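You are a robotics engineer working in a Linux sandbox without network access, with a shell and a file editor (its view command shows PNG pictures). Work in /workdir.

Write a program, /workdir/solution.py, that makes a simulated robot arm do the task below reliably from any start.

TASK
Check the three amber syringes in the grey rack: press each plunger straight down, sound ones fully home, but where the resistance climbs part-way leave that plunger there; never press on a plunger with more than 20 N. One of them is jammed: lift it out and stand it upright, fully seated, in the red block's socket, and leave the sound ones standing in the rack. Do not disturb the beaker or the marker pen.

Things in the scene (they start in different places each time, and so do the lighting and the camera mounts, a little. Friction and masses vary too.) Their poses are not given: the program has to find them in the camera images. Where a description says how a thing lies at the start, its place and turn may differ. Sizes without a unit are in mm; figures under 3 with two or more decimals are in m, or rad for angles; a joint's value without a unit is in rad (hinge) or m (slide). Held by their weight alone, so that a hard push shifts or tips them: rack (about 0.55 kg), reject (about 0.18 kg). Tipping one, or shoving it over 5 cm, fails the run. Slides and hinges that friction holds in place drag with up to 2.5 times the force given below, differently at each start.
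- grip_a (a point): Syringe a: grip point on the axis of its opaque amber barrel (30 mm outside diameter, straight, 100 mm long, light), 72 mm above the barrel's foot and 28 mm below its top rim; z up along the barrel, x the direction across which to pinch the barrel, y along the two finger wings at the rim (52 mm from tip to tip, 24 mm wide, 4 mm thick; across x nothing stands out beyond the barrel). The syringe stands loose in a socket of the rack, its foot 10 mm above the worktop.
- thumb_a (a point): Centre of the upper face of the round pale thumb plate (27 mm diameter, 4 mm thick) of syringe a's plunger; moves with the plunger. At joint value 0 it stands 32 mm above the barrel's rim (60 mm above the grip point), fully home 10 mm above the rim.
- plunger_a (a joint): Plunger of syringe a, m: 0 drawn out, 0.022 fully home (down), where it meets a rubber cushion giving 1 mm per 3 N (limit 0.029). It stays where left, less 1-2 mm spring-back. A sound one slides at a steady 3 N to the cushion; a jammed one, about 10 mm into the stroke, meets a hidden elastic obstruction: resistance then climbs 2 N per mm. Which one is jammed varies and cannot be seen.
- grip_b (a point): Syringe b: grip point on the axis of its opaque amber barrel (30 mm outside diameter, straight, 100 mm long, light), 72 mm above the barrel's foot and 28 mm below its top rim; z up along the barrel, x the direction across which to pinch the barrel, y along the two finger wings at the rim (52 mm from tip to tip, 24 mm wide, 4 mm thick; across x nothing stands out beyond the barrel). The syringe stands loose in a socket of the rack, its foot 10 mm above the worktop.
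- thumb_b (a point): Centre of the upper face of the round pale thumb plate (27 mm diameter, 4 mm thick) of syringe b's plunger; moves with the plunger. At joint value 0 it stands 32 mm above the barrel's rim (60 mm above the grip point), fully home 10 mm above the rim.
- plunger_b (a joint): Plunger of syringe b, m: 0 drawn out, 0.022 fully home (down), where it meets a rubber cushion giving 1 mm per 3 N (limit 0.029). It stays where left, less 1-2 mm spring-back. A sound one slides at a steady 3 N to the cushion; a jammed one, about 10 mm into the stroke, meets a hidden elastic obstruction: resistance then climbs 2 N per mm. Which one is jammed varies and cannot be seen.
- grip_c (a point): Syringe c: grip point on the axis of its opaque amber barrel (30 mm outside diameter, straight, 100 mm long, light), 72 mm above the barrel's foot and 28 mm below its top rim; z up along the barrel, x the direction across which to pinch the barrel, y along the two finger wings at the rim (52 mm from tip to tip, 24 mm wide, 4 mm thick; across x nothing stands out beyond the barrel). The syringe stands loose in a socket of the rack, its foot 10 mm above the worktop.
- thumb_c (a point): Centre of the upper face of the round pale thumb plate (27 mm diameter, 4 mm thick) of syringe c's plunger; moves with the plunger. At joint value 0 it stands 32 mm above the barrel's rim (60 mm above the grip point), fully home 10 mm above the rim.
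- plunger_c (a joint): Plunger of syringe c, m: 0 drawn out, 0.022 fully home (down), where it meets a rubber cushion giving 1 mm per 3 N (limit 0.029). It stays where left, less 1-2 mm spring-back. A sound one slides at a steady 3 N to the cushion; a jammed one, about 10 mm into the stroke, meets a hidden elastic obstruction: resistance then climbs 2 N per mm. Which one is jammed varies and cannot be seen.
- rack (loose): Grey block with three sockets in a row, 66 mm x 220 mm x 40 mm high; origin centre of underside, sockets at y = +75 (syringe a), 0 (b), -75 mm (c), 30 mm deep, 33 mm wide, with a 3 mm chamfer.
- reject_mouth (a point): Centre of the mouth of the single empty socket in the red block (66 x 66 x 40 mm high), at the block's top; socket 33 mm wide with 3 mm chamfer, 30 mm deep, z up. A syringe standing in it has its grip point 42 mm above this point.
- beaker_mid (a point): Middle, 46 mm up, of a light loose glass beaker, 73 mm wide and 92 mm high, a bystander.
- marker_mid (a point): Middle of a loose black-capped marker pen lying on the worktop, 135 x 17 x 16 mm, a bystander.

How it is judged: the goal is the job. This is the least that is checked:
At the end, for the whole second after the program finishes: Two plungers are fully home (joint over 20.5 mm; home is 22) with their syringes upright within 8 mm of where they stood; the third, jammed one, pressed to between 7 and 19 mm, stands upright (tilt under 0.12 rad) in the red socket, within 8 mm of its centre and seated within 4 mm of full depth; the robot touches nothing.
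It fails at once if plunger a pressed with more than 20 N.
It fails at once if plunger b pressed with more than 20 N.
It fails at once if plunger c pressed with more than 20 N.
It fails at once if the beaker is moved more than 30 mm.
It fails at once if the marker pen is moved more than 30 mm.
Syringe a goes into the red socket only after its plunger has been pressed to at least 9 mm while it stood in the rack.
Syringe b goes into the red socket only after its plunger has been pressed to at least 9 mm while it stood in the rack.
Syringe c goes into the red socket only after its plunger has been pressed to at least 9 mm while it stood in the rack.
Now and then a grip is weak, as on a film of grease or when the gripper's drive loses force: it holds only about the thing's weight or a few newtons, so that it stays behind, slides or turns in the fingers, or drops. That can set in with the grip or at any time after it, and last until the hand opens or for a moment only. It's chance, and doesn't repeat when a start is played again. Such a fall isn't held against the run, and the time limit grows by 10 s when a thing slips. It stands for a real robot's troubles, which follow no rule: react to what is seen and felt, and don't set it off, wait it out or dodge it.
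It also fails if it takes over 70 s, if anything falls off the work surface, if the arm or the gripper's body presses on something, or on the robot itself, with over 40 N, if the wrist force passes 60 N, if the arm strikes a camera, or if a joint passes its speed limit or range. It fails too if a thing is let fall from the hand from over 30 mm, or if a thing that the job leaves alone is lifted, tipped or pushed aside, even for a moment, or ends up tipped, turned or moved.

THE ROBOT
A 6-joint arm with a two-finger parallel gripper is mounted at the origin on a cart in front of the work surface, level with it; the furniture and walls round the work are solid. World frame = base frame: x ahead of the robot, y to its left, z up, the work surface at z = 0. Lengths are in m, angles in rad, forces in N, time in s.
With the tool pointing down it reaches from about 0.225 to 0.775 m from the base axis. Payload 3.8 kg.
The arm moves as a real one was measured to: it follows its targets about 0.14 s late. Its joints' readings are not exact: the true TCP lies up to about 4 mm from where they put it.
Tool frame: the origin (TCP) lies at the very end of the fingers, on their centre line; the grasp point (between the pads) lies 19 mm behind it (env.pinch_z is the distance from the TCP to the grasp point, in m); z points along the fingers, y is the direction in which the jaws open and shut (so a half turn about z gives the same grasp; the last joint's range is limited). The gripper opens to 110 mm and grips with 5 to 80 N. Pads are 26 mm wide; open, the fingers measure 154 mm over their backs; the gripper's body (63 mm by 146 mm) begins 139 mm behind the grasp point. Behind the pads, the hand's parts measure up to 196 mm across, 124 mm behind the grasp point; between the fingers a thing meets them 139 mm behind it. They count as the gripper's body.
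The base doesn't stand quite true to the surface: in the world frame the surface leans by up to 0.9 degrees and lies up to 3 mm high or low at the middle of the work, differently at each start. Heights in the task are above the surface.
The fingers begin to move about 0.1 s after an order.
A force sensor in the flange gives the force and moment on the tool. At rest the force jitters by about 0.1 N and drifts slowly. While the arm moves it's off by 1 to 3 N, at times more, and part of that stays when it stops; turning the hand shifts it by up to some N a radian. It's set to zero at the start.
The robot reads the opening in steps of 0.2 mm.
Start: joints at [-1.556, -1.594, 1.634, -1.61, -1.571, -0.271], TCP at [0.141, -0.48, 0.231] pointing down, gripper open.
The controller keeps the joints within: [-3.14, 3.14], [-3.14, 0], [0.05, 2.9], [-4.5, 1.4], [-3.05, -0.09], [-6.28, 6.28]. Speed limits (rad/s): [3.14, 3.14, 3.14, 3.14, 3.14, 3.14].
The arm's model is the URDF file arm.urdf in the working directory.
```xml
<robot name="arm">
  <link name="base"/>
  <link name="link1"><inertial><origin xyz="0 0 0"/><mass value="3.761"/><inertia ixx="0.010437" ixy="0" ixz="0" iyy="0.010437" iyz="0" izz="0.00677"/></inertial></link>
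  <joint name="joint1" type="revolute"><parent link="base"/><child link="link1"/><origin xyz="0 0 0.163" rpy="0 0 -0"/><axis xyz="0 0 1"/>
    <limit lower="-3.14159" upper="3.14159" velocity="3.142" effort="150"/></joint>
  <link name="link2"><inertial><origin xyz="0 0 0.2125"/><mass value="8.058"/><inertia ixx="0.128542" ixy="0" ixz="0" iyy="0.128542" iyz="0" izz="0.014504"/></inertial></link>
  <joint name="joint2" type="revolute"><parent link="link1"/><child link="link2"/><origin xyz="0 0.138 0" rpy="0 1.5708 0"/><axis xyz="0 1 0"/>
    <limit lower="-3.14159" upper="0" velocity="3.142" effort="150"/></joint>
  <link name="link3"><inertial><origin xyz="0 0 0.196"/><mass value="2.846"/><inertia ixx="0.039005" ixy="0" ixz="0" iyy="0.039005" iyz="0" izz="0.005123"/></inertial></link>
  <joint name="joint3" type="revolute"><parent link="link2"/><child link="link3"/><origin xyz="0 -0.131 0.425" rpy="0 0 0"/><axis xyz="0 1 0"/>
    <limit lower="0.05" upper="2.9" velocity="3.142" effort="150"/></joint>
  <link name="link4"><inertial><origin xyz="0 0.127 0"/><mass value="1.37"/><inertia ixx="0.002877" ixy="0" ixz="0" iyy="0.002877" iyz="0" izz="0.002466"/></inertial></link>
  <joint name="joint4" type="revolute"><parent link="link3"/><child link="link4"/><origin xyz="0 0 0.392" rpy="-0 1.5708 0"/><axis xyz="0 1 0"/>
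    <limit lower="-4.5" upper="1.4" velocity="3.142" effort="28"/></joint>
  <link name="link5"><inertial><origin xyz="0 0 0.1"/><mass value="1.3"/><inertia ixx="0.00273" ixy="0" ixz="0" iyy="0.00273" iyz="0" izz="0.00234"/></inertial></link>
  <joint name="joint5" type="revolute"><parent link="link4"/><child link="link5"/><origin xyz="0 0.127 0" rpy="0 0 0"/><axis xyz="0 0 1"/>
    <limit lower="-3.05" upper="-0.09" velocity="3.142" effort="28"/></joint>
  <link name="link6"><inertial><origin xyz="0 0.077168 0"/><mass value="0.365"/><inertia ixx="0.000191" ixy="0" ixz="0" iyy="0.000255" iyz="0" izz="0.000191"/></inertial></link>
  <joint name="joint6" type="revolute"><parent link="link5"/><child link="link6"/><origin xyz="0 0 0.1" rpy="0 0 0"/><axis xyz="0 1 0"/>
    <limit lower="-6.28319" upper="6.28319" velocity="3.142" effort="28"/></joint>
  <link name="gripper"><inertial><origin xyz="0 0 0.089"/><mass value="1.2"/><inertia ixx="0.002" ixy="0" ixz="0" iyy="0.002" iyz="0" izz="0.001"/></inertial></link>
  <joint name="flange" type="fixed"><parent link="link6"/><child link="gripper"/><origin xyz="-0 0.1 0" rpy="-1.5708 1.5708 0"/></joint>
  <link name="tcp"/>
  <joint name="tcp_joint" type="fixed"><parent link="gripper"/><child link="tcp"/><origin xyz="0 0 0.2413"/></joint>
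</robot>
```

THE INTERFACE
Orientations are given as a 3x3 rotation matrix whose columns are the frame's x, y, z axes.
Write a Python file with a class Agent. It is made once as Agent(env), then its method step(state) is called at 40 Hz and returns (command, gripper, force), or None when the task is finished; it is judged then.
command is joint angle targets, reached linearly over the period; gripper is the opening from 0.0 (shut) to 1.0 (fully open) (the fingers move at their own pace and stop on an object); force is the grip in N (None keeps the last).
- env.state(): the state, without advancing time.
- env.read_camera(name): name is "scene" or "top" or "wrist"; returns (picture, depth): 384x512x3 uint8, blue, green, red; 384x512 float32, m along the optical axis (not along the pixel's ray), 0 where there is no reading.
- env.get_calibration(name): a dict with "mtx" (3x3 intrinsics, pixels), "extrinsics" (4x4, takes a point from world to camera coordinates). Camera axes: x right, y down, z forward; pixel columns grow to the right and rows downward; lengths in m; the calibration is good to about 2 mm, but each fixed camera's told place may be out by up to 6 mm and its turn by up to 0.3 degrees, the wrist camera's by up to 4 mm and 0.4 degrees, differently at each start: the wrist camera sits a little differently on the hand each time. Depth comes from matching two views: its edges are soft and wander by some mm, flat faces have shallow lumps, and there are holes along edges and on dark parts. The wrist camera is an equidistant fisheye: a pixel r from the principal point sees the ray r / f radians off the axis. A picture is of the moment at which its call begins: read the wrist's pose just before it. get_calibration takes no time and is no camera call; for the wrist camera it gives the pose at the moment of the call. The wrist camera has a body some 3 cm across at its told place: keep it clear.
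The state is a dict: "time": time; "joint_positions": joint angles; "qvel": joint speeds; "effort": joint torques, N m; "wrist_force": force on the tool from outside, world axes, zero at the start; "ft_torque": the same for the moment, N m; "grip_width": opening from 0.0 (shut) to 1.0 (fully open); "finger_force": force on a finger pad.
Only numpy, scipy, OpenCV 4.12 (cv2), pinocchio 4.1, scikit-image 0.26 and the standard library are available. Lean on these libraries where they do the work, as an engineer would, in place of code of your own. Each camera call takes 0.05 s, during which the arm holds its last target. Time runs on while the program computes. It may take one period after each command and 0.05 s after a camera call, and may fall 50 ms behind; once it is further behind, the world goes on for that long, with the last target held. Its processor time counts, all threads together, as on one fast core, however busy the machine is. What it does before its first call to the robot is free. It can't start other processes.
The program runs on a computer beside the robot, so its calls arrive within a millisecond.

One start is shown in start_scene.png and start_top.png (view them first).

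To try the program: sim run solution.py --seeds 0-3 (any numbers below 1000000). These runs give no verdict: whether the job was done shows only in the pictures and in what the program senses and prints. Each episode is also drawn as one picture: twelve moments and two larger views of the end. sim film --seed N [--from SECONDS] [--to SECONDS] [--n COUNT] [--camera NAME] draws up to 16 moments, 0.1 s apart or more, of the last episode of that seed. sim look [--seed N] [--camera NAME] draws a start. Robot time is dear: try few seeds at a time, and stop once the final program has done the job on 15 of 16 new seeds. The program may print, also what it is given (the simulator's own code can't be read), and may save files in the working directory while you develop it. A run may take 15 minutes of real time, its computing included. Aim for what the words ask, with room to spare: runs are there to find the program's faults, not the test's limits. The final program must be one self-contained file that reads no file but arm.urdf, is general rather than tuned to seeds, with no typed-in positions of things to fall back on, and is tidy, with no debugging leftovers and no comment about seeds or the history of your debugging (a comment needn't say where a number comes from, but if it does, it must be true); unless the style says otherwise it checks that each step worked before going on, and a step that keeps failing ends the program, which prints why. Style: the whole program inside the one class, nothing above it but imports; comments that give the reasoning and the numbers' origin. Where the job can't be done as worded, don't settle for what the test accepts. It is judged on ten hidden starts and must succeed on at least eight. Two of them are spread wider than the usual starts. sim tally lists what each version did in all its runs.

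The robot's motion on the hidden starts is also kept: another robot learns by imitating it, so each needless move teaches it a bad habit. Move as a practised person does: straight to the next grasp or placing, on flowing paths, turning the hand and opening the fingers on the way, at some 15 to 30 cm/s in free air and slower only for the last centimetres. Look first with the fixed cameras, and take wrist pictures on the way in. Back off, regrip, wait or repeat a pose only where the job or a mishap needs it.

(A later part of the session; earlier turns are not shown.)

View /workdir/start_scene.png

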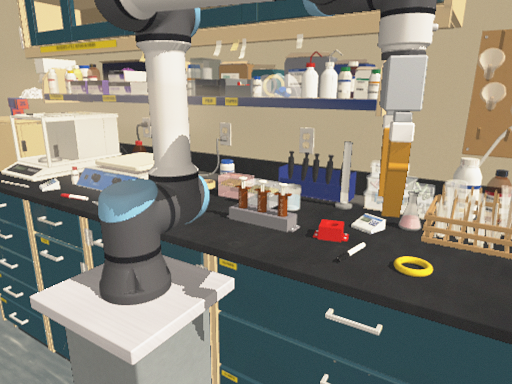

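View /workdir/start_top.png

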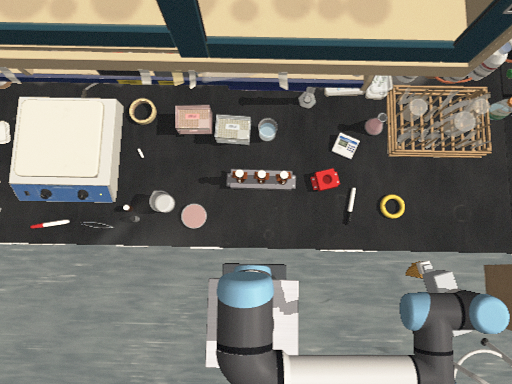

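```bash
cd /workdir; cat > solution.py <<'E'
import itertools
from collections import deque
from types import SimpleNamespace

import cv2
import numpy as np
import pinocchio as pin
from scipy.optimize import least_squares
from scipy.spatial import cKDTree


class Agent:
    """Tests three syringes by feel and stands the jammed one in the red block.

    The top camera gives the layout to about a centimetre, and wrist pictures
    taken on the way in refine it. The shut fingertips press each plunger until
    the resistance climbs; how far it went by then tells sound from jammed.

    The job is a generator that yields once per control period. All poses are
    in the bench frame: the world frame levelled to the measured worktop.
    """

    DT = 0.025
    UP = np.array([0.0, 0.0, 1.0])

    # Sizes from the task description, m.
    PITCH = 0.075            # between the rack's sockets
    BARREL_R = 0.015
    BARREL_L = 0.100
    GRIP_AT = 0.072          # grip point above the foot
    PLATE_R = 0.0135
    PLATE_OUT = 0.132        # thumb plate above the foot, plunger drawn out
    BLOCK_H = 0.040          # both the rack and the red block
    BLOCK_W = 0.066
    SOCKET_DEPTH = 0.030
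    JAW_MAX = 0.110

    # Sliding takes up to 2.5 x 3 N, so aiming 7 N above it peaks near 15 N. A
    # climb of 4.5 N is 1.5 mm into the cushion, which makes up for the
    # spring-back, or just over 2 mm into the obstruction.
    CLIMB_AIM = 7.0
    CLIMB_DONE = 4.5
    PRESS_CAP = 15.0
    JAM_TRAVEL = 0.018       # midway between those two ends, 12 and 23.5 mm

    GRIP_FORCE = 15.0        # some ten times the syringe's measured weight
    JAW_CLEAR = 0.060        # 15 mm to spare on either side of the barrel
    JAW_BARREL = (0.0252, 0.033)  # the soft pads read 27.5 mm on the barrel, 23.5 on the plate

    SPEED = 0.27             # m/s in free air
    TURN_SPEED = 1.3         # rad/s
    JOINT_SPEED = 2.4        # rad/s, three quarters of the limit

    class Mishap(Exception):
        """A step went wrong in a way that another try can put right."""

    class GiveUp(Exception):
        """The job cannot go on."""

    def __init__(self, env):
        cv2.setNumThreads(1)
        self.env = env
        self.model = pin.buildModelFromUrdf("arm.urdf")
        self.data = self.model.createData()
        self.tcp = self.model.getFrameId("tcp")
        self.bench = pin.SE3.Identity()
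        self.mount_error = np.zeros(3)     # of the wrist camera, in the tool frame
        self.floor = 0.0                   # worktop height as the arm finds it
        self.rays = {}
        self.strokes = []
        self.clock_rate = 1.0
        self.forces = deque(maxlen=8)
        self.jaw = self.JAW_MAX
        self.q = None
        self.script = self.run()

    def step(self, state):
        self.state = state
        self.forces.append(np.array(state["wrist_force"]))
        self.hand = self.fk(state["joint_positions"])
        if self.q is None:
            self.q = np.array(state["joint_positions"])
            self.origin = self.hand.copy()
        try:
            next(self.script)
        except StopIteration:
            return None
        self.advance()
        dq = self.ik(self.target(), self.q) - self.q
        self.q = self.q + dq / max(1.0, np.abs(dq).max() / (self.JOINT_SPEED * self.DT))
        return self.q, self.jaw / self.JAW_MAX, self.GRIP_FORCE

    # ------------------------------------------------------------------ the job

    def run(self):
        try:
            self.survey()
            yield from self.approach_rack()
            jammed = yield from self.test_plungers()
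            yield from self.reject(jammed)
            print("Done: two plungers are home and the jammed syringe is seated in the red block.")
        except self.GiveUp as why:
            print(f"Stopped: {why}.")
            yield from self.brake()

    def approach_rack(self):
        """Fly to the nearest syringe, sighting it between the open fingers."""
        row = self.plates[2] - self.plates[0]
        self.go(self.plates[0] + 0.055 * self.UP, self.facing(row))
        while self.strokes and self.flat(self.hand.translation - self.plates[0]) > 0.055:
            yield
        for _ in range(3):
            view = self.look("wrist")
            seen = [self.find_plate(view, p) for p in self.plates[:2]] + [None]
            if seen[0] is not None:
                break
            yield from self.wait(0.2)
        else:
            raise self.GiveUp("the wrist camera does not find the first thumb plate")
        # The top camera's error is nearly the same shift for all that it saw.
        shift = np.mean([s - p for s, p in zip(seen, self.plates) if s is not None], axis=0)
        self.plates = [p + shift if s is None else s for s, p in zip(seen, self.plates)]
        self.mouth = self.mouth + shift
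        self.clutter = self.clutter + shift
        self.floor = shift[2]
        self.jaw = 0.0

    def test_plungers(self):
        """Press all three in a row and return the index of the jammed one."""
        self.touched = [None] * 3          # TCP height at first touch
        travel = np.zeros(3)
        doubtful = range(3)
        for _ in range(3):
            for i in doubtful:
                travel[i] = yield from self.press(i)
            doubtful = np.flatnonzero(travel < self.JAM_TRAVEL)
            if len(doubtful) == 1 and travel.min() > 0.0095:
                # Foot to thumb plate, after 1.5 mm of spring-back.
                self.length = self.PLATE_OUT - travel.min() + 0.0015
                return int(doubtful[0])
        raise self.GiveUp(f"strokes of {np.round(travel * 1e3, 1)} mm do not show just one jammed plunger")

    def press(self, i):
        """Push plunger i until its resistance climbs; return how far it went."""
        plate = self.plates[i]
        if self.flat(self.goal().translation - plate) > 0.03:
            self.go(plate + 0.012 * self.UP)
            yield from self.until(0.22)
        self.go(plate + 0.004 * self.UP, speed=0.13)
        yield from self.until(0.1)

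        free = deque([self.force(8)[2]], maxlen=12)
        sliding = []
        while True:
            z, fz = self.hand.translation[2], self.force(2)[2]
            load = fz - np.median(free)
            # The pad reads exactly zero in free air, so it times the touch best.
            if not sliding and self.state["finger_force"] < 0.5 and load < 5.0:
                free.append(fz)
                if z < plate[2] - (0.008 if self.touched[i] is None else 0.026):
                    raise self.GiveUp("a thumb plate is not where it was seen")
                climb = 0.0
            else:
                if self.touched[i] is None:
                    self.touched[i] = z + 0.0003   # half a period's travel earlier
                travel = self.touched[i] - z
                # Learn this plunger's friction before any obstruction can begin.
                if travel < 0.007 or len(sliding) < 5:
                    sliding.append(load)
                friction = np.clip(np.median(sliding), 3.0, 8.0)
                climb = load - friction if len(sliding) > 4 else 0.0
                if climb > self.CLIMB_DONE or load > self.PRESS_CAP:
                    break
                if travel > 0.028:
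                    raise self.GiveUp("a plunger went past home without meeting its cushion")
            # The arm follows late, so the target may lead it only by what would
            # bring the climb to its aim on the cushion: 2.4 N/mm, from 3 N/mm in
            # series with the arm's measured 12 N/mm.
            lead = (self.CLIMB_AIM - climb) / 2400 + max(load, 0.0) / 12000
            room = self.goal().translation[2] - (z - lead) if sliding else np.inf
            self.nudge(-self.UP * np.clip(room, 0.001 * self.DT, 0.018 * self.DT))
            yield
        print(f"Plunger {i + 1}: slid at {friction:.1f} N, climbed to {load:.1f} N at {travel * 1e3:.1f} mm.")
        self.go(plate + 0.012 * self.UP)
        yield from self.until(0.17)
        return travel

    def reject(self, jammed):
        """Move the jammed syringe to the red block, from wherever a slip leaves it."""
        self.sound = [p for i, p in enumerate(self.plates) if i != jammed]
        self.berth = self.plates[jammed] - self.PLATE_OUT * self.UP
        self.clutter = self.clutter[(self.flat(self.clutter - self.berth) > 0.042)
                                    | (self.clutter[:, 2] < self.floor + self.BLOCK_H + 0.005)]
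        syringe = SimpleNamespace(foot=self.berth, axis=self.UP, wings=self.goal().rotation[:, 0])
        for _ in range(5):
            try:
                if syringe.axis[2] > 0.9:
                    yield from self.pick_standing(syringe)
                    yield from self.carry()
                else:
                    yield from self.pick_fallen(syringe)
                yield from self.seat()
                yield from self.let_go()
                if self.is_seated():
                    return
                print("The syringe is not seen seated; looking for it.")
            except self.Mishap as why:
                print(f"Mishap at {self.state['time']:.1f} s: {why}.")
                yield from self.brake()
                syringe = yield from self.set_down()
                if syringe is not None:
                    continue
            syringe = yield from self.search()
            if syringe.axis[2] > 0.9 and self.is_seated():
                return
        raise self.GiveUp("the jammed syringe is not seated after five tries")

    def pick_standing(self, syringe):
        """Come down astride the barrel, squaring up to the wings on the way."""
        plate = syringe.foot + self.length * self.UP
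        drop = (self.length - self.GRIP_AT + self.env.pinch_z) * self.UP
        if self.flat(self.goal().translation - plate) > 0.01:
            self.go([*plate[:2], max(self.goal().translation[2], plate[2] + 0.015)],
                    self.facing(syringe.wings))
        while self.state["finger_force"] > 0.5 and self.strokes:   # still on the last plunger
            yield
        self.jaw = self.JAW_CLEAR
        yield from self.until(0.25)
        yield from self.wait(0.5, lambda: self.gap() > 0.02)
        self.go(plate - drop, speed=0.18)
        yield from self.wait(1.5, lambda: self.hand.translation[2] < plate[2] + 0.005)
        view = self.look("wrist")
        plate = self.find_plate(view, plate)
        if plate is None:
            raise self.Mishap("the syringe is not between the fingers")
        self.go(plate - drop, self.facing(self.find_wings(view, plate)))
        yield from self.until(0.1)
        yield from self.close()
        self.hold(plate - self.length * self.UP, self.UP)

    def close(self):
        """Shut at 8 cm/s: at their own pace the fingers knock the rack with some 9 N."""
        while self.jaw > 0.022:
            self.jaw -= 0.08 * self.DT
            yield
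        yield from self.wait(0.2, lambda: self.gap() < 0.03)
        self.jaw = 0.0
        yield from self.wait(0.3, lambda: self.state["finger_force"] > 0.8 * self.GRIP_FORCE)
        if not self.JAW_BARREL[0] < self.gap() < self.JAW_BARREL[1]:
            self.held = None
            raise self.Mishap(f"the fingers shut to {self.gap() * 1e3:.0f} mm, which is not the barrel")

    def carry(self):
        """Draw the syringe straight up, then sweep it to just above the red socket."""
        start = self.foot(self.goal())
        route, height = self.plan_route(start)
        self.go_foot([*start[:2], height], speed=0.2)
        # See that it comes along before moving sideways, which would drag the rack.
        yield from self.holding(self.wait(1.0, lambda: self.foot()[2] > start[2] + 0.007))
        if self.track_held(self.look("wrist")) > 0.004:
            raise self.Mishap("the syringe stays behind")
        yield from self.holding(self.until(0.2))

        # The fingers hide the block unless the camera's side leads, to within 0.6 rad.
        back = ([start] + route)[-2] - self.mouth
        rotation = self.goal().rotation
        off = np.arctan2(np.cross(rotation[:, 0], back)[2], rotation[:2, 0] @ back[:2])
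        turn = pin.exp3(self.UP * (off - np.clip(off, -0.6, 0.6)))
        for point in route[:-1]:
            ramp = self.go_foot([*point[:2], height])
            yield from self.holding(self.until(ramp))
        self.go_foot([*self.mouth[:2], height], turn @ rotation)
        yield from self.holding(self.wait(4.0, lambda: self.flat(self.foot() - self.mouth) < 0.105))
        yield from self.line_up()

    def line_up(self):
        """Measure socket and syringe in one picture, so that the camera's error cancels."""
        for _ in range(3):
            view = self.look("wrist")
            self.track_held(view)
            mouth = self.find_mouth(view)
            height = max(self.foot(self.goal())[2], self.mouth[2] + 0.02)
            if mouth is not None:
                self.mouth = mouth
                self.go_foot([*mouth[:2], height], self.righted())
                yield from self.holding(self.until(0.2))
                return
            # Stand off so that the block is in plain view on the camera's side.
            aside = self.mouth + 0.07 * self.goal().rotation[:, 0]
            self.go_foot([*aside[:2], height])
            yield from self.holding(self.settle())
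        raise self.Mishap("the wrist camera does not find the red block")

    def seat(self):
        """Lower the foot into the socket until the bottom is felt."""
        for _ in range(3):
            self.go_foot(self.mouth + 0.005 * self.UP, speed=0.15)
            yield from self.holding(self.until(0.1))
            bottom = self.mouth[2] - self.SOCKET_DEPTH
            yield from self.holding(self.lower(bottom))
            if self.foot()[2] > bottom + 0.005:
                self.track_held(self.look("wrist"))    # it may only have slid down in the fingers
            if self.foot()[2] < bottom + 0.008:
                return
            print("The foot caught on the socket's edge; lining up again.")
            self.go_foot([*self.foot()[:2], self.mouth[2] + 0.025])
            yield from self.holding(self.settle())
            yield from self.line_up()
        raise self.Mishap("the foot does not enter the socket")

    def lower(self, bottom):
        """Sink until the foot bears on something, slowing for the expected bottom."""
        rest = self.force(8)
        speed = 0.0
        while self.force(2)[2] - rest[2] < 3.5:
            left = self.foot(self.goal())[2] - bottom
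            if left < -0.005:      # a weak grip slides rather than bears
                return
            speed = min(speed + 0.3 * self.DT, np.clip(6.0 * left, 0.01, 0.045))
            self.nudge(-self.UP * speed * self.DT)
            yield
        # Take back the lead that the arm has yet to follow.
        self.go(self.goal().translation + self.UP * (self.hand.translation - self.goal().translation))

    def let_go(self):
        """Open, and draw back along the fingers until they are clear of the syringe."""
        self.jaw = self.JAW_CLEAR
        yield from self.wait(0.6, lambda: self.gap() > 0.036)
        pose = self.goal()
        for distance in np.arange(0.085, 0.0, -0.01):   # less under a low cupboard
            point = pose.translation - distance * pose.rotation[:, 2]
            if point[2] < self.ceiling(point):
                break
        self.go(point)
        yield from self.settle()

    # ------------------------------------------------------------ after a slip

    def holding(self, steps):
        """Run steps while watching that the barrel stays in the fingers and snags nothing."""
        rest = self.force(8)
        for _ in steps:
            yield
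            if self.gap() < self.JAW_BARREL[0]:
                raise self.Mishap("the barrel slid out of the fingers")
            if self.flat(self.force(3) - rest) > 12.0:
                raise self.Mishap("the syringe snagged")

    def set_down(self):
        """Free the hand without dropping anything; return the syringe if it is still in reach."""
        if self.jaw == 0.0 and self.gap() > 0.02 and self.held is not None:
            self.track_held(self.look("wrist"))
            foot = self.foot()
            racked = self.flat(foot - self.berth) < 0.006
            yield from self.lower(self.berth[2] if racked else self.floor)
            if racked:
                self.jaw = self.JAW_CLEAR
                yield from self.wait(0.6, lambda: self.gap() > 0.045)
                return SimpleNamespace(foot=self.berth, axis=self.UP, wings=self.hand.rotation[:, 0])
        yield from self.let_go()
        return None

    def search(self):
        """Find the loose syringe and measure it from above once it is at rest."""
        self.jaw = self.JAW_MAX
        last = None
        for _ in range(10):
            syringe = self.find_loose(self.look("wrist"))
            if syringe and last and np.linalg.norm(syringe.foot - last.foot) < 0.003:
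                return syringe
            last = syringe
            rough = syringe or self.find_loose(self.look("top")) or self.find_loose(self.look("scene"))
            if rough:
                # Halfway between the fingers and the camera nothing hides it.
                spot = rough.foot + 0.06 * rough.axis + 0.04 * self.facing(self.hand.rotation[:, 0])[:, 0]
                spot[2] = self.floor + 0.17
                while spot[2] > self.ceiling(spot):
                    spot[0] -= 0.01
                if syringe is None or self.flat(spot - self.hand.translation) > 0.09:
                    self.go([*self.goal().translation[:2], min(spot[2], self.ceiling(self.hand.translation))])
                    yield from self.until(0.15)
                    self.go(spot, self.facing(self.hand.rotation[:, 0]))
                    last = None
            yield from self.settle()
        raise self.GiveUp("the syringe is lost from sight")

    def pick_fallen(self, syringe):
        """Take a lying syringe with a slanted hand and swing it upright over the block."""
        plan = self.plan_fallen(syringe)
        self.jaw = 0.05
        self.go([*self.goal().translation[:2], max(self.goal().translation[2], plan.above.translation[2])])
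        yield from self.until(0.15)
        self.go(plan.above.translation, plan.above.rotation)
        yield from self.until(0.25)
        self.go(plan.near.translation)
        yield from self.until(0.2)
        # The arm's error changes with the hand's slant, so measure again in this pose.
        again = self.find_loose(self.look("wrist"))
        shift = np.zeros(3)
        if again and again.axis @ syringe.axis > 0.98:
            shift = again.foot - syringe.foot + 0.05 * (again.axis - syringe.axis)
            shift -= syringe.axis * (shift @ syringe.axis)
        self.go(plan.grasp.translation + shift, speed=0.06)
        rest = self.force(8)
        yield from self.wait(2.0, lambda: not self.strokes or self.force(2)[2] - rest[2] > 8.0)
        if self.strokes:           # the fingertips met something: stop just short of it
            self.origin, self.strokes = self.target(), []
            self.go(self.hand.translation + 0.001 * self.UP)
        yield from self.close()
        self.hold(syringe.foot + shift, syringe.axis)
        self.go(plan.lifted.translation)
        yield from self.holding(self.until(0.3))
        self.go(plan.over.translation, plan.over.rotation)
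        yield from self.holding(self.until(0.3))
        self.go_foot(self.mouth + 0.035 * self.UP)
        yield from self.holding(self.until(0.0))
        yield from self.line_up()

    # ----------------------------------------------------------------- planning

    def plan_route(self, start):
        """Shortest way for the foot, over the other syringes or round them: (points, height)."""
        row = self.unit((self.plates[2] - self.plates[0]) * [1, 1, 0])
        side = 0.07 * np.cross(self.UP, row)
        routes = [[self.mouth]]
        last = min(self.sound, key=lambda p: self.flat(p - self.mouth))
        along = row * ((last - start) @ row)
        for out in (side, -side):
            corner = start + out + 0.03 * self.unit(along)
            routes += [[corner, self.mouth], [corner, start + out + along, self.mouth]]
        low = self.clutter[self.clutter[:, 2] < 0.3]
        low = low[low[:, 2] > self.floor + self.BLOCK_H + 0.01]
        best = None
        for route in routes:
            top, length = self.floor + self.BLOCK_H, 0.0
            for a, b in zip([start] + route, route):
                leg = (b - a) * [1, 1, 0]
                share = np.clip(((low - a) * leg).sum(axis=1) / max(leg @ leg, 1e-9), 0, 1)
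                # The barrel's radius and 2 cm for rounded corners and the camera's error.
                passed = self.flat(low - a - share[:, None] * leg) < self.BARREL_R + 0.02
                top = low[passed, 2].max(initial=top)
                length += self.flat(leg)
            height = top + 0.025
            tcp_height = height + self.GRIP_AT - self.env.pinch_z
            excess = max(0.0, *(tcp_height - self.ceiling(p) for p in route))
            cost = length + 2 * height + 0.01 * len(route) + 50 * excess
            if best is None or cost < best[0]:
                best = cost, route, height
        return best[1:]

    def ceiling(self, point):
        """Highest TCP at this place with the hand down, given the wall cupboards.

        The wrist, some 5 cm in radius, ends 0.40 m above the TCP.
        """
        high = self.clutter[self.clutter[:, 2] > 0.45]
        return high[self.flat(high - point) < 0.055, 2].min(initial=np.inf) - 0.41

    def plan_fallen(self, syringe):
        """Choose the hand's slant at the pick-up and its bearing at the block.

        The fingers point toward the foot at 45 to 70 degrees to the barrel, so
        the hand is above the bench both before and after the swing. They cross
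        it 45 mm below the rim, clear of the wings. The camera is on the foot's
        side, from where it will see the socket.
        """
        tree = cKDTree(self.clutter)
        across = self.unit(np.cross(syringe.axis, self.UP))
        cross_at = syringe.foot + 0.055 * syringe.axis
        swing = pin.Quaternion.FromTwoVectors(syringe.axis, self.UP).matrix()
        safe = self.floor + 0.19       # the foot swings past the racked syringes
        best = None
        for slant in np.radians([45, 57, 70]):
            fingers = -np.cos(slant) * syringe.axis - np.sin(slant) * np.cross(across, syringe.axis)
            rotation = np.column_stack([np.cross(across, fingers), across, fingers])
            # As deep as keeps the corner of the 26 mm pad 3 mm off the bench.
            spare = cross_at[2] - syringe.floor - 0.003 - 0.013 * abs(rotation[2, 0])
            grasp = pin.SE3(rotation, cross_at + fingers * min(spare / -fingers[2], self.env.pinch_z))
            near = pin.SE3(rotation, grasp.translation - 0.045 * fingers)
            above = pin.SE3(rotation, np.array([*near.translation[:2], safe - 0.03]))
            lifted = pin.SE3(rotation, np.array([*grasp.translation[:2], safe]))
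            cost_in, q = self.path_cost([self.goal(), above, near, grasp, lifted], self.q, tree)
            for bearing in np.radians(np.arange(-180, 180, 30)) if cost_in < np.inf else ():
                upright = pin.exp3(bearing * self.UP) @ swing @ rotation
                seated = pin.SE3(upright, self.mouth - self.SOCKET_DEPTH * self.UP
                                 - upright @ grasp.actInv(syringe.foot))
                over = pin.SE3(upright, np.array([*seated.translation[:2], safe]))
                cost = cost_in + 3 * slant + self.path_cost([lifted, over, seated], q, tree)[0]
                if cost < (best.cost if best else np.inf):
                    best = SimpleNamespace(cost=cost, above=above, near=near, grasp=grasp,
                                           lifted=lifted, over=over)
        if best is None:
            raise self.GiveUp("the fallen syringe lies where the hand cannot safely take it")
        return best

    def path_cost(self, poses, q, tree):
        """Joint travel plus a penalty for passing close to things; also the final joints."""
        # Balls (x, y, z, radius) in the tool frame: fingers, their carriers, body, camera, wrist.
        balls = np.array([(0, s * y, z, r) for s in (-1, 1) for y, z, r in
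                          ((0.035, -0.05, 0.015), (0.04, -0.09, 0.02), (0.07, -0.143, 0.03), (0.04, -0.19, 0.045))]
                         + [(-0.066, 0, -0.22, 0.025), (0, 0, -0.27, 0.045), (0, 0, -0.35, 0.055)])
        radii = np.append(balls[:, 3], [0.06, 0.06, 0.05])
        travel, gap = 0.0, 0.03
        for a, b in zip(poses, poses[1:]):
            turn = pin.log3(b.rotation @ a.rotation.T)
            count = 2 + int(np.linalg.norm(turn) / 0.3 + np.linalg.norm(b.translation - a.translation) / 0.1)
            for s in np.arange(1, count + 1) / count:
                pose = pin.SE3(pin.exp3(s * turn) @ a.rotation, (1 - s) * a.translation + s * b.translation)
                previous, q = q, self.ik(pose, q, 5)
                jump = np.abs(q - previous).max()
                margin = np.minimum(q - self.model.lowerPositionLimit, self.model.upperPositionLimit - q)
                if jump > 0.9 or margin.min() < 0.12 or not self.fk(q).isApprox(pose, 1e-3):
                    return np.inf, q
                travel += jump
                base, shoulder, elbow, wrist1, wrist2 = (
                    self.bench.actInv(self.data.oMi[j].translation) for j in range(1, 6))
                centres = np.vstack([balls[:, :3] @ pose.rotation.T + pose.translation,
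                                     wrist2, wrist1, (wrist1 + elbow) / 2])
                # The arm's own column and upper arm, 7 cm in radius, and its forearm, 4.5 cm.
                column = np.vstack([np.linspace(base * [1, 1, 0], base, 3),
                                    np.linspace(shoulder, elbow + shoulder - base, 7)])
                forearm = np.linspace(elbow, wrist1, 7)
                gap = min(gap, (tree.query(centres, distance_upper_bound=0.1)[0] - radii).min(),
                          (centres[:, 2] - self.floor - radii).min(),
                          (np.linalg.norm(centres[:-1] - column[:, None], axis=2) - radii[:-1]).min() - 0.07,
                          (np.linalg.norm(centres[:9] - forearm[:, None], axis=2) - radii[:9]).min() - 0.045)
                if gap < -0.003:
                    return np.inf, q
        return travel + 150 * (0.03 - gap), q

    # ------------------------------------------------------------------- seeing

    def look(self, name):
        """Take a picture, with every pixel's point in the bench frame (NaN without depth)."""
        hand = self.fk(self.env.state()["joint_positions"])
        calibration = self.env.get_calibration(name)
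        picture, depth = self.env.read_camera(name)
        mtx = np.array(calibration["mtx"])
        if name not in self.rays:
            v, u = np.indices(depth.shape)
            x, y = (u - mtx[0, 2]) / mtx[0, 0], (v - mtx[1, 2]) / mtx[1, 1]
            if name == "wrist":
                angle = np.maximum(np.hypot(x, y), 1e-9)
                x, y = np.array([x, y]) * (np.tan(angle) / angle)
            self.rays[name] = np.dstack([x, y, np.ones_like(x)]).astype(np.float32)
        pose = self.bench.inverse().homogeneous @ np.linalg.inv(calibration["extrinsics"])
        if name == "wrist":
            pose[:3, 3] -= hand.rotation @ self.mount_error
        depth = np.where(depth > 0, depth, np.float32("nan"))
        hue, saturation, value = cv2.split(cv2.cvtColor(picture, cv2.COLOR_BGR2HSV))
        # Measured hues, in OpenCV's 0 to 180: block 0, barrels 9, fingers 17.
        return SimpleNamespace(
            name=name, picture=picture.astype(np.float32), mtx=mtx, pose=pose, hand=hand,
            points=cv2.transform(self.rays[name] * depth[..., None], pose[:3]),
            red=((hue < 4) | (hue > 172)) & (saturation > 90) & (value > 50),
            amber=(hue >= 4) & (hue < 14) & (saturation > 95) & (value > 30),
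            pale=(saturation < 80) & (value > 100))

    def survey(self):
        """Before moving: level the bench frame, find the work, and check the wrist camera."""
        top = self.look("top")
        points = top.points[::4, ::4].reshape(-1, 3)
        points = points[(points[:, 0] > 0.225) & (self.flat(points) < 0.85)]
        plane = np.zeros(3)
        for band in (0.025, 0.01, 0.005):
            on = points[np.abs(points[:, :2] @ plane[:2] + plane[2] - points[:, 2]) < band]
            plane = np.linalg.lstsq(np.c_[on[:, :2], np.ones(len(on))], on[:, 2], rcond=None)[0]
        lean = pin.Quaternion.FromTwoVectors(self.UP, np.array([-plane[0], -plane[1], 1.0]))
        self.bench = pin.SE3(lean.matrix(), plane[2] * self.UP)
        self.hand = self.fk(self.q)
        self.origin = self.hand.copy()

        for _ in range(4):
            top = self.look("top")
            self.plates, self.mouth = self.find_row(top), self.find_block(top)
            if self.plates is not None and self.mouth is not None:
                break
        else:
            raise self.GiveUp("the top camera does not find the three syringes and the red block")

        # Whatever stands on or over the bench, thinned to one point per 8 mm cell.
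        # The arm is still behind x = 0.26. Points on depth edges hang in mid-air.
        scene = self.look("scene").points
        steep = cv2.morphologyEx(np.nan_to_num(scene[..., 0], nan=9.0), cv2.MORPH_GRADIENT, np.ones((3, 3)))
        points = np.vstack([top.points[top.points[..., 2] < 0.3], scene[(steep < 0.03) & (scene[..., 2] > 0.3)]])
        points = points[(points[:, 2] > 0.012) & (points[:, 0] > 0.28) & (self.flat(points) < 1.0)]
        cells = (np.floor(points / 0.008).astype(np.int64) * [1, 1000, 1000000]).sum(axis=1)
        self.clutter = points[np.unique(cells, return_index=True)[1]].astype(float)
        self.calibrate_wrist()

    def calibrate_wrist(self):
        """Find the camera's shift on the hand from three flat faces of the open fingers.

        Their inner faces are symmetric about y = 0. Averaged over many mountings,
        their near sides lie at x = -11.3 mm and their shoulders at z = -122.7 mm.
        """
        view = self.look("wrist")
        x, y, z = cv2.split(cv2.transform(view.points, view.hand.inverse().homogeneous[:3]))
        tips = (z > -0.055) & (z < -0.02)
        faces = [x[tips & (np.abs(x + 0.0113) < 0.007) & (np.abs(np.abs(y) - 0.064) < 0.004)],
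                 y[tips & (np.abs(x) < 0.006) & (np.abs(y - 0.055) < 0.007)],
                 y[tips & (np.abs(x) < 0.006) & (np.abs(y + 0.055) < 0.007)],
                 z[(np.abs(z + 0.1227) < 0.007) & (np.abs(np.abs(y) - 0.061) < 0.003) & (x > -0.007)]]
        if min(map(len, faces)) < 20:
            raise self.GiveUp("the wrist camera does not see the open fingers")
        side, left, right, shoulder = map(np.median, faces)
        self.mount_error = np.array([side + 0.0113, (left + right) / 2, shoulder + 0.1227])

    def find_row(self, view):
        """Three high pale spots beside amber, 75 mm apart in a line, the camera's end first."""
        height = self.BLOCK_H - self.SOCKET_DEPTH + self.PLATE_OUT
        z = view.points[..., 2]
        z = np.where(np.isnan(z), cv2.dilate(np.nan_to_num(z), np.ones((5, 5))), z)
        near_amber = cv2.dilate(view.amber.astype(np.uint8), np.ones((11, 11))) > 0
        mask = view.pale & near_amber & (z > height - 0.04) & (z < height + 0.03)
        mask = cv2.morphologyEx(mask.astype(np.uint8), cv2.MORPH_OPEN, np.ones((3, 3)))
        _, _, stats, centres = cv2.connectedComponentsWithStats(mask)
        spots = []
        for area, (u, v) in zip(stats[1:, cv2.CC_STAT_AREA], centres[1:]):
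            ray = view.pose[:3, :3] @ self.rays[view.name][round(v), round(u)]
            spot = view.pose[:3, 3] + ray * (height - view.pose[2, 3]) / ray[2]
            if 15 < area < 160 and 0.225 < self.flat(spot) < 0.8:   # a plate covers some 55 pixels
                spots.append(self.fit_outline(view, spot, *self.plate_outline(view, spot, self.UP), 0.007))
        best, least = None, 0.02
        for a, b, c in itertools.permutations(spots, 3):
            misfit = abs(self.flat(c - a) - 2 * self.PITCH) + self.flat((a + c) / 2 - b)
            if misfit < least and (c - a) @ self.hand.rotation[:, 0] > 0:
                best, least = [a, b, c], misfit
        return best

    def find_block(self, view):
        """Rough socket mouth: the middle of the largest red patch at the block's height."""
        patch = self.largest(view.red & (np.abs(view.points[..., 2] - self.BLOCK_H) < 0.015)
                             & (self.flat(view.points) < 0.8))
        if patch.sum() < 80:       # the whole face covers some 300 pixels
            return None
        return np.array([*cv2.minAreaRect(view.points[patch][:, :2].copy())[0], self.BLOCK_H])

    def find_mouth(self, view):
        """Socket mouth from a wrist picture, or None unless the block's top is in full view."""
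        points = view.points[view.red]
        points = points[(self.flat(points - self.mouth) < 0.09) & (np.abs(points[:, 2] - self.mouth[2]) < 0.012)]
        if len(points) < 300:
            return None
        height = np.median(points[:, 2])
        face = points[np.abs(points[:, 2] - height) < 0.0025]
        centre, size, angle = cv2.minAreaRect(face[:, :2].copy())
        if np.abs(np.array(size) - self.BLOCK_W).max() > 0.007:
            return None
        # Depth edges wander, so finish on colour edges: the square and the chamfer's two rims.
        ring = self.circle(self.UP)
        outline, normals = [0.0195 * ring, 0.0165 * ring - 0.003 * self.UP], [ring, ring]
        for quarter in range(4):
            out, along = pin.exp3(self.UP * np.radians(angle + 90 * quarter)).T[:2]
            outline.append(out * self.BLOCK_W / 2 + np.outer(np.linspace(-0.03, 0.03, 12), along))
            normals.append(np.tile(out, (12, 1)))
        return self.fit_outline(view, np.array([*centre, np.median(face[:, 2])]),
                                np.vstack(outline), np.vstack(normals), 0.003)

    def find_plate(self, view, guess, axis=UP, reach=0.012):
        """Centre of the thumb plate within 3 cm of the guess, and within reach of it along the axis."""
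        offsets = view.points[view.pale] - guess.astype(np.float32)
        offsets = offsets[(offsets ** 2).sum(axis=1) < (reach + 0.03) ** 2]
        along = offsets @ axis
        keep = (np.abs(along) < reach) & (np.linalg.norm(offsets - np.outer(along, axis), axis=1) < 0.03)
        if keep.sum() < 150:       # from above the rack a plate covers some 500 pixels
            return None
        counts, edges = np.histogram(along[keep], np.arange(-reach, reach + 0.002, 0.002))
        face = offsets[keep & (np.abs(along - edges[counts.argmax()] - 0.001) < 0.003)]
        if len(face) < 120:
            return None
        centre = face.mean(axis=0)
        centre = guess + centre + axis * np.median((face - centre) @ axis)
        return self.fit_outline(view, centre, *self.plate_outline(view, centre, axis), 0.004, axis)

    def find_wings(self, view, plate):
        """Direction of the wings: the long axis of the amber that stands out at the rim."""
        offsets = view.points[view.amber] - (plate - (self.length - self.BARREL_L) * self.UP)
        radius = self.flat(offsets)
        wings = offsets[(np.abs(offsets[:, 2]) < 0.004) & (radius > 0.017) & (radius < 0.027)]
        if len(wings) < 30:
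            return view.hand.rotation[:, 0]
        return np.append(np.linalg.eigh(wings[:, :2].T @ wings[:, :2])[1][:, 1], 0.0)

    def find_loose(self, view):
        """The jammed syringe, standing or lying, as the amber that is not in the rack's other sockets."""
        z = view.points[..., 2] - self.floor
        mask = view.amber & (z > 0.008) & (z < 0.15) & (view.points[..., 0] > 0.225)
        points = view.points[mask]
        keep = (self.flat(points) < 0.8) & (self.flat(points - view.hand.translation) < 0.35)
        for plate in self.sound:
            keep &= (self.flat(points - plate) > 0.033) | (points[:, 2] < self.floor + 0.035)
        mask[mask] = keep
        points = view.points[self.largest(mask)].astype(float)
        if len(points) < (300 if view.name == "wrist" else 40):
            return None
        if view.name != "wrist":   # only good enough to aim the wrist camera
            return SimpleNamespace(foot=np.median(points, axis=0), axis=self.UP)
        rim = np.percentile(points[:, 2], 90)
        if rim > self.floor + 0.09:
            guess = np.array([*points[points[:, 2] > rim - 0.005, :2].mean(axis=0), rim])
            plate = self.find_plate(view, guess + (self.length - self.BARREL_L) * self.UP)
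            if plate is not None:
                return SimpleNamespace(foot=plate - self.length * self.UP, axis=self.UP,
                                       wings=self.find_wings(view, plate))
        middle, axis, span = self.fit_barrel(view, points)
        if abs(span - self.BARREL_L) > 0.02:
            return None
        # The head is the end with the wings on it and the pale plunger beyond it.
        votes = 0.0
        for colour, ends, radii in ((view.amber, (0.04, 0.055), (0.02, 0.03)),
                                    (view.pale, (0.053, 0.072), (0.0, 0.014))):
            offsets = view.points[colour] - middle
            along, radius = (offsets * axis).sum(axis=1), np.linalg.norm(np.cross(offsets, axis), axis=1)
            votes += np.sign(along[(np.abs(along) > ends[0]) & (np.abs(along) < ends[1])
                                   & (radius > radii[0]) & (radius < radii[1])]).sum()
        axis = axis if votes > 0 else -axis
        around = z[(np.abs(z) < 0.008) & (self.flat(view.points - middle) < 0.1)]
        return SimpleNamespace(foot=middle - axis * self.BARREL_L / 2, axis=axis, wings=view.hand.rotation[:, 0],
                               floor=self.floor + (np.median(around) if len(around) else 0.0))

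    def fit_barrel(self, view, points):
        """Fit a 30 mm cylinder to points on its side: (middle, axis of either sign, length seen)."""
        points = points[::1 + len(points) // 600]
        mean = points.mean(axis=0)
        frame = np.linalg.eigh(np.cov(points.T))[1]
        start = mean + 0.011 * self.unit(mean - view.pose[:3, 3])

        def line(x):
            return start + frame[:, :2] @ x[:2], self.unit(frame[:, 2] + frame[:, :2] @ x[2:])

        def misfit(x):
            point, axis = line(x)
            return np.linalg.norm(np.cross(points - point, axis), axis=1) - self.BARREL_R

        point, axis = line(least_squares(misfit, np.zeros(4), loss="cauchy", f_scale=0.001,
                                         x_scale=[0.003, 0.003, 0.1, 0.1], max_nfev=25).x)
        low, high = np.percentile((points - point) @ axis, [1, 99])
        return point + axis * (low + high) / 2, axis, high - low

    def hold(self, foot, axis):
        """Note the syringe's pose in the tool frame; the jaws centre it in their own plane."""
        self.held = SimpleNamespace(foot=self.hand.actInv(foot) * [1, 0, 1],
                                    axis=self.unit(self.hand.rotation.T @ axis * [1, 0, 1]))

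    def track_held(self, view):
        """Update the pose in the fingers from a picture; return how far the foot has shifted."""
        hand, before = view.hand, self.held.foot
        foot, axis = hand.act(before), hand.rotation @ self.held.axis
        if self.held.axis[0] > 0.35:
            # Held at a slant, the barrel shows its side to the camera.
            points = view.points[view.amber].astype(float)
            points = points[(np.abs((points - foot) @ hand.rotation[:, 1]) < 0.011)
                            & (np.linalg.norm(points - foot - 0.04 * axis, axis=1) < 0.06)]
            if len(points) < 200:
                return np.inf
            middle, seen, span = self.fit_barrel(view, points)
            axis = seen * np.sign(seen @ axis)
            foot = middle - axis * span / 2
        else:
            # End on: the plate fixes the head, the wing's tip and the foot's edge fix the swing.
            plate = self.find_plate(view, foot + (self.length - 0.02) * axis, axis, reach=0.04)
            if plate is None:
                return np.inf
            jaws = hand.rotation[:, 1]
            out = np.cross(jaws, axis)      # toward the camera
            arc = np.linspace(-0.9, 0.9, 11)[:, None]
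            normals = np.vstack([np.cos(arc) * out + np.sin(arc) * jaws, np.tile(out, (11, 1))])
            outline = np.vstack([self.BARREL_R * normals[:11] - self.length * axis,
                                 0.026 * out + 0.012 * arc * jaws - (self.length - self.BARREL_L) * axis])
            # It pivots between the pads, so the head's sideways shift is a first guess.
            pads = hand.act(-self.env.pinch_z * self.UP)
            guess = np.arctan2((plate - foot) @ out, max((plate - pads) @ axis, 0.04))
            turns = np.array([pin.exp3(jaws * a) for a in guess + np.linspace(-0.05, 0.05, 41)])
            scores = self.edge_score(view, plate + outline @ turns.transpose(0, 2, 1), normals)
            axis = turns[scores.argmax()] @ axis
            foot = plate - self.length * axis
        self.held = SimpleNamespace(foot=hand.actInv(foot) * [1, 0, 1],
                                    axis=self.unit(hand.rotation.T @ axis * [1, 0, 1]))
        return np.linalg.norm(self.held.foot - before)

    def is_seated(self):
        """Is the thumb plate over the socket, at the height that means full depth?"""
        expected = self.mouth + (self.length - self.SOCKET_DEPTH) * self.UP
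        plate = self.find_plate(self.look("wrist"), expected)
        return plate is not None and self.flat(plate - expected) < 0.012 and plate[2] - expected[2] < 0.0035

    def plate_outline(self, view, centre, axis):
        """A thumb plate's silhouette: on the camera's side it is the lower edge, 4 mm down."""
        ring = self.circle(axis)
        near = ring @ (view.pose[:3, 3] - centre) > self.PLATE_R
        return self.PLATE_R * ring - 0.004 * np.outer(near, axis), ring

    def fit_outline(self, view, centre, outline, normals, reach, axis=UP):
        """Slide an outline across the axis, coarsely and then finely, onto the picture's edges."""
        grid = np.stack(np.meshgrid(*[np.linspace(-1, 1, 9)] * 2), axis=-1).reshape(-1, 2)
        grid = grid @ self.circle(axis, 4)[:2]
        for scale in (reach, reach / 4):
            trials = centre + scale * grid
            centre = trials[self.edge_score(view, trials[:, None] + outline, normals).argmax()]
        return centre

    def edge_score(self, view, outlines, normals):
        """Mean colour step across each outline; the root keeps shadow edges from dominating."""
        pixel = np.linalg.norm(outlines - view.pose[:3, 3], axis=-1, keepdims=True) / view.mtx[0, 0]
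        sides = []
        for sign in (-1, 1):
            local = (outlines + sign * pixel * normals - view.pose[:3, 3]) @ view.pose[:3, :3]
            xy = local[..., :2] / local[..., 2:]
            if view.name == "wrist":
                radius = np.maximum(np.linalg.norm(xy, axis=-1, keepdims=True), 1e-9)
                xy = xy * np.arctan(radius) / radius
            uv = (xy * np.diag(view.mtx)[:2] + view.mtx[:2, 2]).astype(np.float32)
            sides.append(cv2.remap(view.picture, uv, None, cv2.INTER_LINEAR, borderMode=cv2.BORDER_REPLICATE))
        return np.sqrt(np.abs(sides[0] - sides[1]).sum(axis=-1)).mean(axis=-1)

    @staticmethod
    def largest(mask):
        """The mask's largest patch, bridging the small holes in the depth."""
        count, labels = cv2.connectedComponents(cv2.dilate(mask.astype(np.uint8), np.ones((3, 3))))
        return mask & (labels == np.bincount(labels[mask], minlength=count).argmax())

    # ------------------------------------------------------------------- moving

    def go(self, point, rotation=None, speed=SPEED):
        """Add a smooth stroke from the present goal to a new one; return its ramp time.

        Strokes add up, so one begun as another ends rounds the corner between
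        them, and a correction bends a move without stopping it.
        """
        goal = self.goal()
        shift = np.asarray(point, float) - goal.translation
        turn = np.zeros(3) if rotation is None else pin.log3(rotation @ goal.rotation.T)
        distance, angle = np.linalg.norm(shift), np.linalg.norm(turn)
        # Ramps average 0.8 m/s^2 or 4 rad/s^2.
        ramp = max(0.15, min(np.sqrt(distance / 0.8), speed / 0.8), min(np.sqrt(angle / 4), self.TURN_SPEED / 4))
        cruise = max(ramp, distance / speed, angle / self.TURN_SPEED)
        self.strokes.append(SimpleNamespace(shift=shift, turn=turn, ramp=ramp, end=cruise + ramp, time=0.0))
        return ramp

    def go_foot(self, point, rotation=None, speed=SPEED):
        """Like go, for the held syringe's foot."""
        rotation = self.goal().rotation if rotation is None else rotation
        return self.go(np.asarray(point) - rotation @ self.held.foot, rotation, speed)

    def nudge(self, shift):
        self.origin = pin.SE3(self.origin.rotation, self.origin.translation + shift)

    def advance(self):
        for stroke in self.strokes:
            stroke.time += self.clock_rate * self.DT
        while self.strokes and self.strokes[0].time >= self.strokes[0].end:
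            self.origin = self.moved(self.origin, self.strokes.pop(0), 1.0)

    def target(self):
        """The pose commanded now. A stroke's speed is a trapezoid with cosine flanks."""
        pose = self.origin
        for stroke in self.strokes:
            cruise = stroke.end - stroke.ramp
            t = np.maximum([stroke.time, stroke.time - cruise], 0.0) / stroke.ramp
            run = np.where(t < 1, (t - np.sin(np.pi * t) / np.pi) / 2, t - 0.5) * stroke.ramp
            pose = self.moved(pose, stroke, (run[0] - run[1]) / cruise)
        return pose

    def goal(self):
        """The pose at which all present strokes end."""
        pose = self.origin
        for stroke in self.strokes:
            pose = self.moved(pose, stroke, 1.0)
        return pose

    @staticmethod
    def moved(pose, stroke, share):
        return pin.SE3(pin.exp3(share * stroke.turn) @ pose.rotation, pose.translation + share * stroke.shift)

    def until(self, left):
        """Go on until every stroke is within this many seconds of its end."""
        while any(stroke.end - stroke.time > left for stroke in self.strokes):
            yield

    def wait(self, seconds, done=lambda: False):
        for _ in range(round(seconds / self.DT)):
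            if done():
                return
            yield

    def settle(self):
        """Finish the strokes and let the arm, 0.14 s late, catch up."""
        yield from self.until(0.0)
        yield from self.wait(0.15)

    def brake(self):
        """Slow to a stop along the present path and forget the rest of it."""
        for self.clock_rate in np.linspace(0.85, 0.0, 7):
            yield
        self.origin, self.strokes, self.clock_rate = self.target(), [], 1.0
        yield from self.settle()

    def fk(self, q):
        pin.framesForwardKinematics(self.model, self.data, np.asarray(q))
        return self.bench.actInv(self.data.oMf[self.tcp])

    def ik(self, pose, q, rounds=3):
        """Damped Newton steps from joints that are already close."""
        for _ in range(rounds):
            error = pin.log6(self.fk(q).actInv(pose)).vector
            jacobian = pin.computeFrameJacobian(self.model, self.data, q, self.tcp)
            q = q + np.linalg.solve(jacobian.T @ jacobian + 1e-5 * np.eye(6), jacobian.T @ error)
        return np.clip(q, self.model.lowerPositionLimit + 0.02, self.model.upperPositionLimit - 0.02)

    def facing(self, direction):
        """Hand straight down, its x along this line in the sense that needs less turning."""
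        x = self.unit(direction * [1, 1, 0])
        x = x if x @ self.goal().rotation[:, 0] >= 0 else -x
        return np.column_stack([x, np.cross(x, self.UP), -self.UP])

    def righted(self):
        """The hand's orientation, nearest the present one, that holds the syringe upright."""
        rotation = self.goal().rotation
        return pin.Quaternion.FromTwoVectors(rotation @ self.held.axis, self.UP).matrix() @ rotation

    # ------------------------------------------------------------ small helpers

    def foot(self, pose=None):
        return (self.hand if pose is None else pose).act(self.held.foot)

    def gap(self):
        return self.state["grip_width"] * self.JAW_MAX

    def force(self, samples):
        return np.mean(list(self.forces)[-samples:], axis=0)

    def circle(self, axis, count=32):
        """Unit vectors evenly spaced round an axis."""
        angles = np.arange(count) * 2 * np.pi / count
        return np.c_[np.cos(angles), np.sin(angles)] @ pin.Quaternion.FromTwoVectors(self.UP, axis).matrix().T[:2]

    @staticmethod
    def flat(vectors):
        """Length in the horizontal plane."""
        return np.hypot(vectors[..., 0], vectors[..., 1])

    @staticmethod
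    def unit(vector):
        return vector / max(np.linalg.norm(vector), 1e-9)
E
cat > dev/tail.py <<'E'

import pickle,time,traceback
np.set_printoptions(precision=1,suppress=True,linewidth=200)
_A=Agent
class Agent(_A):
    FAULT=None
    def __init__(s,env):
        super().__init__(env);s.L=[];s.P=[];s.key=None;s.held=None;s.t0=None;s.nf=0;s.tend=-1
    def look(s,n):
        v=super().look(n)
        if s.key is None: s.key=int(abs(s.env.get_calibration('top')['extrinsics'][0][3])*1e7);print('key',s.key)
        s.P.append((s.state['time'],v));return v
    def track_held(s,v):
        b=s.held.foot;r=super().track_held(v);print(' %.2f held'%s.state['time'],b*1e3,'->',s.held.foot*1e3,'ax %.3f'%s.held.axis[0]);return r
    def find_mouth(s,v):
        r=super().find_mouth(v);print('  mouth',s.mouth*1e3,None if r is None else (r-s.mouth)*1e3);return r
    def find_loose(s,v):
        r=super().find_loose(v);print(' %.2f loose'%s.state['time'],v.name,r and (r.foot*1e3,r.axis*100));return r
    def is_seated(s):
        r=super().is_seated();e=s.mouth+(s.length-.03)*s.UP;p=s.find_plate(s.P[-1][1],e);print('  seated',r,None if p is None else (p-e)*1e3,'touch-seen',np.array([t-p[2] for t,p in zip(s.touched,s.plates)])*1e3);return r
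    def plan_route(s,st):
        r=super().plan_route(st);print('  route',st*1e3,len(r[0]),round(r[1],3),'shiftz %.1f'%(s.floor*1e3));return r
    def lower(s,b):
        yield from super().lower(b);print('  %.2f lowered %.1f'%(s.state['time'],(s.foot()[2]-b)*1e3))
    def step(s,st):
        t=time.process_time()
        try: r=super().step(st)
        except Exception: print(traceback.format_exc());r=None
        s.L.append(dict(st,cmd=s.target().translation.copy(),p=s.hand.translation.copy(),cpu=time.process_time()-t))
        if r is None:
            print('  end %.1f'%st['time'])
            pickle.dump((s.L,[(t,dict(vars(v),picture=v.picture.astype(np.uint8))) for t,v in s.P],{k:getattr(s,k,None) for k in('plates','mouth','clutter','floor','sound','length','bench','q','origin','held','berth')}),open('/workdir/dev/r_%d.pkl'%s.key,'wb'))
        elif s.FAULT: r=s.fault(r)
        return r
E
cat > dev/mk.sh <<'E'
cat /workdir/solution.py /workdir/dev/tail.py $1 > /workdir/dev/t.py
E
sh dev/mk.sh; cat > dev/off.py <<'E'
import sys,pickle,time,numpy as np;sys.path.insert(0,'.')
from solution import Agent
np.set_printoptions(precision=1,suppress=True,linewidth=200)
class E:
    pinch_z=.0189
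    def __init__(s,d):s.d=d
    def state(s):return s.d['state']
    def get_calibration(s,n):return s.d[n][0]
    def read_camera(s,n):return s.d[n][1:]
for i in range(12):
    d=pickle.load(open(f'dev/s{i}.pkl','rb'));a=Agent(E(d));t=time.process_time();a.step(d['state']);t=time.process_time()-t
    P=np.array(a.plates)*1e3;print(i,'%.2f'%t,P[1],np.linalg.norm(np.diff(P,axis=0),axis=1),(P[0]+P[2])/2-P[1],a.mouth*1e3,a.mount_error*1e3,len(a.clutter),np.array([a.ceiling(np.array([x,-.15,0])) for x in(.3,.4,.5,.56,.58,.6,.62,.65)])*1e3)
E
python3 dev/off.py
```

```text
0 0.06 [511.1 125.  142. ] [74.7 74.7] [ 0.1 -0.   0. ] [ 417.7 -202.8   40. ] [ 1.2 -1.5 -2.1] 14047 [  inf   inf   inf   inf   inf   inf 173.5 170.4]
1 0.04 [552.9 192.4 142. ] [75.1 75.4] [-0.1  0.1  0. ] [ 543.3 -257.9   40. ] [ 0.7  2.  -0.5] 13819 [  inf   inf   inf   inf   inf   inf 180.3 180.3]
2 0.04 [548.8  48.  142. ] [75.  75.1] [0.9 0.1 0. ] [ 434.  -266.8   40. ] [ 2.3 -1.1  1. ] 13856 [  inf   inf   inf   inf   inf 187.  168.6 168.6]
3 0.04 [482.3 -39.1 142. ] [74.8 75.5] [0.3 0.4 0. ] [ 377.2 -273.3   40. ] [-1.2 -0.7 -1.9] 13835 [  inf   inf   inf   inf   inf   inf 178.3 175.9]
4 0.04 [543.  154.4 142. ] [74.9 75.7] [0.3 0.3 0. ] [ 468.8 -227.8   40. ] [-1.7 -0.5  2.7] 13622 [  inf   inf   inf   inf   inf 187.8 184.  184. ]
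5 0.04 [466.8 -14.  142. ] [74.7 75.5] [-0.2  0.4  0. ] [ 555.4 -215.2   40. ] [-3.8 -1.8  2.1] 13925 [  inf   inf   inf   inf   inf   inf 186.5 181.7]
6 0.04 [502.   39.1 142. ] [74.9 75.2] [0.1 0.2 0. ] [ 629.5 -144.3   40. ] [-0.3 -1.9 -2.4] 13685 [  inf   inf   inf   inf   inf 181.2 172.  172. ]
7 0.04 [528.9 112.6 142. ] [74.2 74.2] [0.1 0.  0. ] [ 437.2 -138.2   40. ] [-0.1  0.2 -0.3] 13711 [  inf   inf   inf   inf   inf   inf 165.8 164.8]
8 0.04 [488.3  63.5 142. ] [75.2 74.9] [-0.5 -0.2  0. ] [ 524.  -185.6   40. ] [ 0.4  0.7 -0.5] 13470 [  inf   inf   inf   inf   inf   inf 179.1 176.9]
9 0.04 [581.3 128.8 142. ] [74.1 75.9] [0.2 0.9 0. ] [ 446.  -136.8   40. ] [-1.2 -2.4 -1.4] 13840 [  inf   inf   inf   inf   inf   inf 179.1 174. ]
10 0.05 [508.   83.3 142. ] [75.1 74.8] [-0.5  0.1  0. ] [ 425.7 -144.1   40. ] [1. 2. 2.] 13963 [  inf   inf   inf   inf   inf 195.4 183.7 180.7]
11 0.06 [469.4 119.6 142. ] [74.4 75. ] [-0.   0.4  0. ] [ 404.1 -199.5   40. ] [ 2.4 -2.2  1.5] 14237 [  inf   inf   inf   inf   inf 170.1 165.9 165.6]
```

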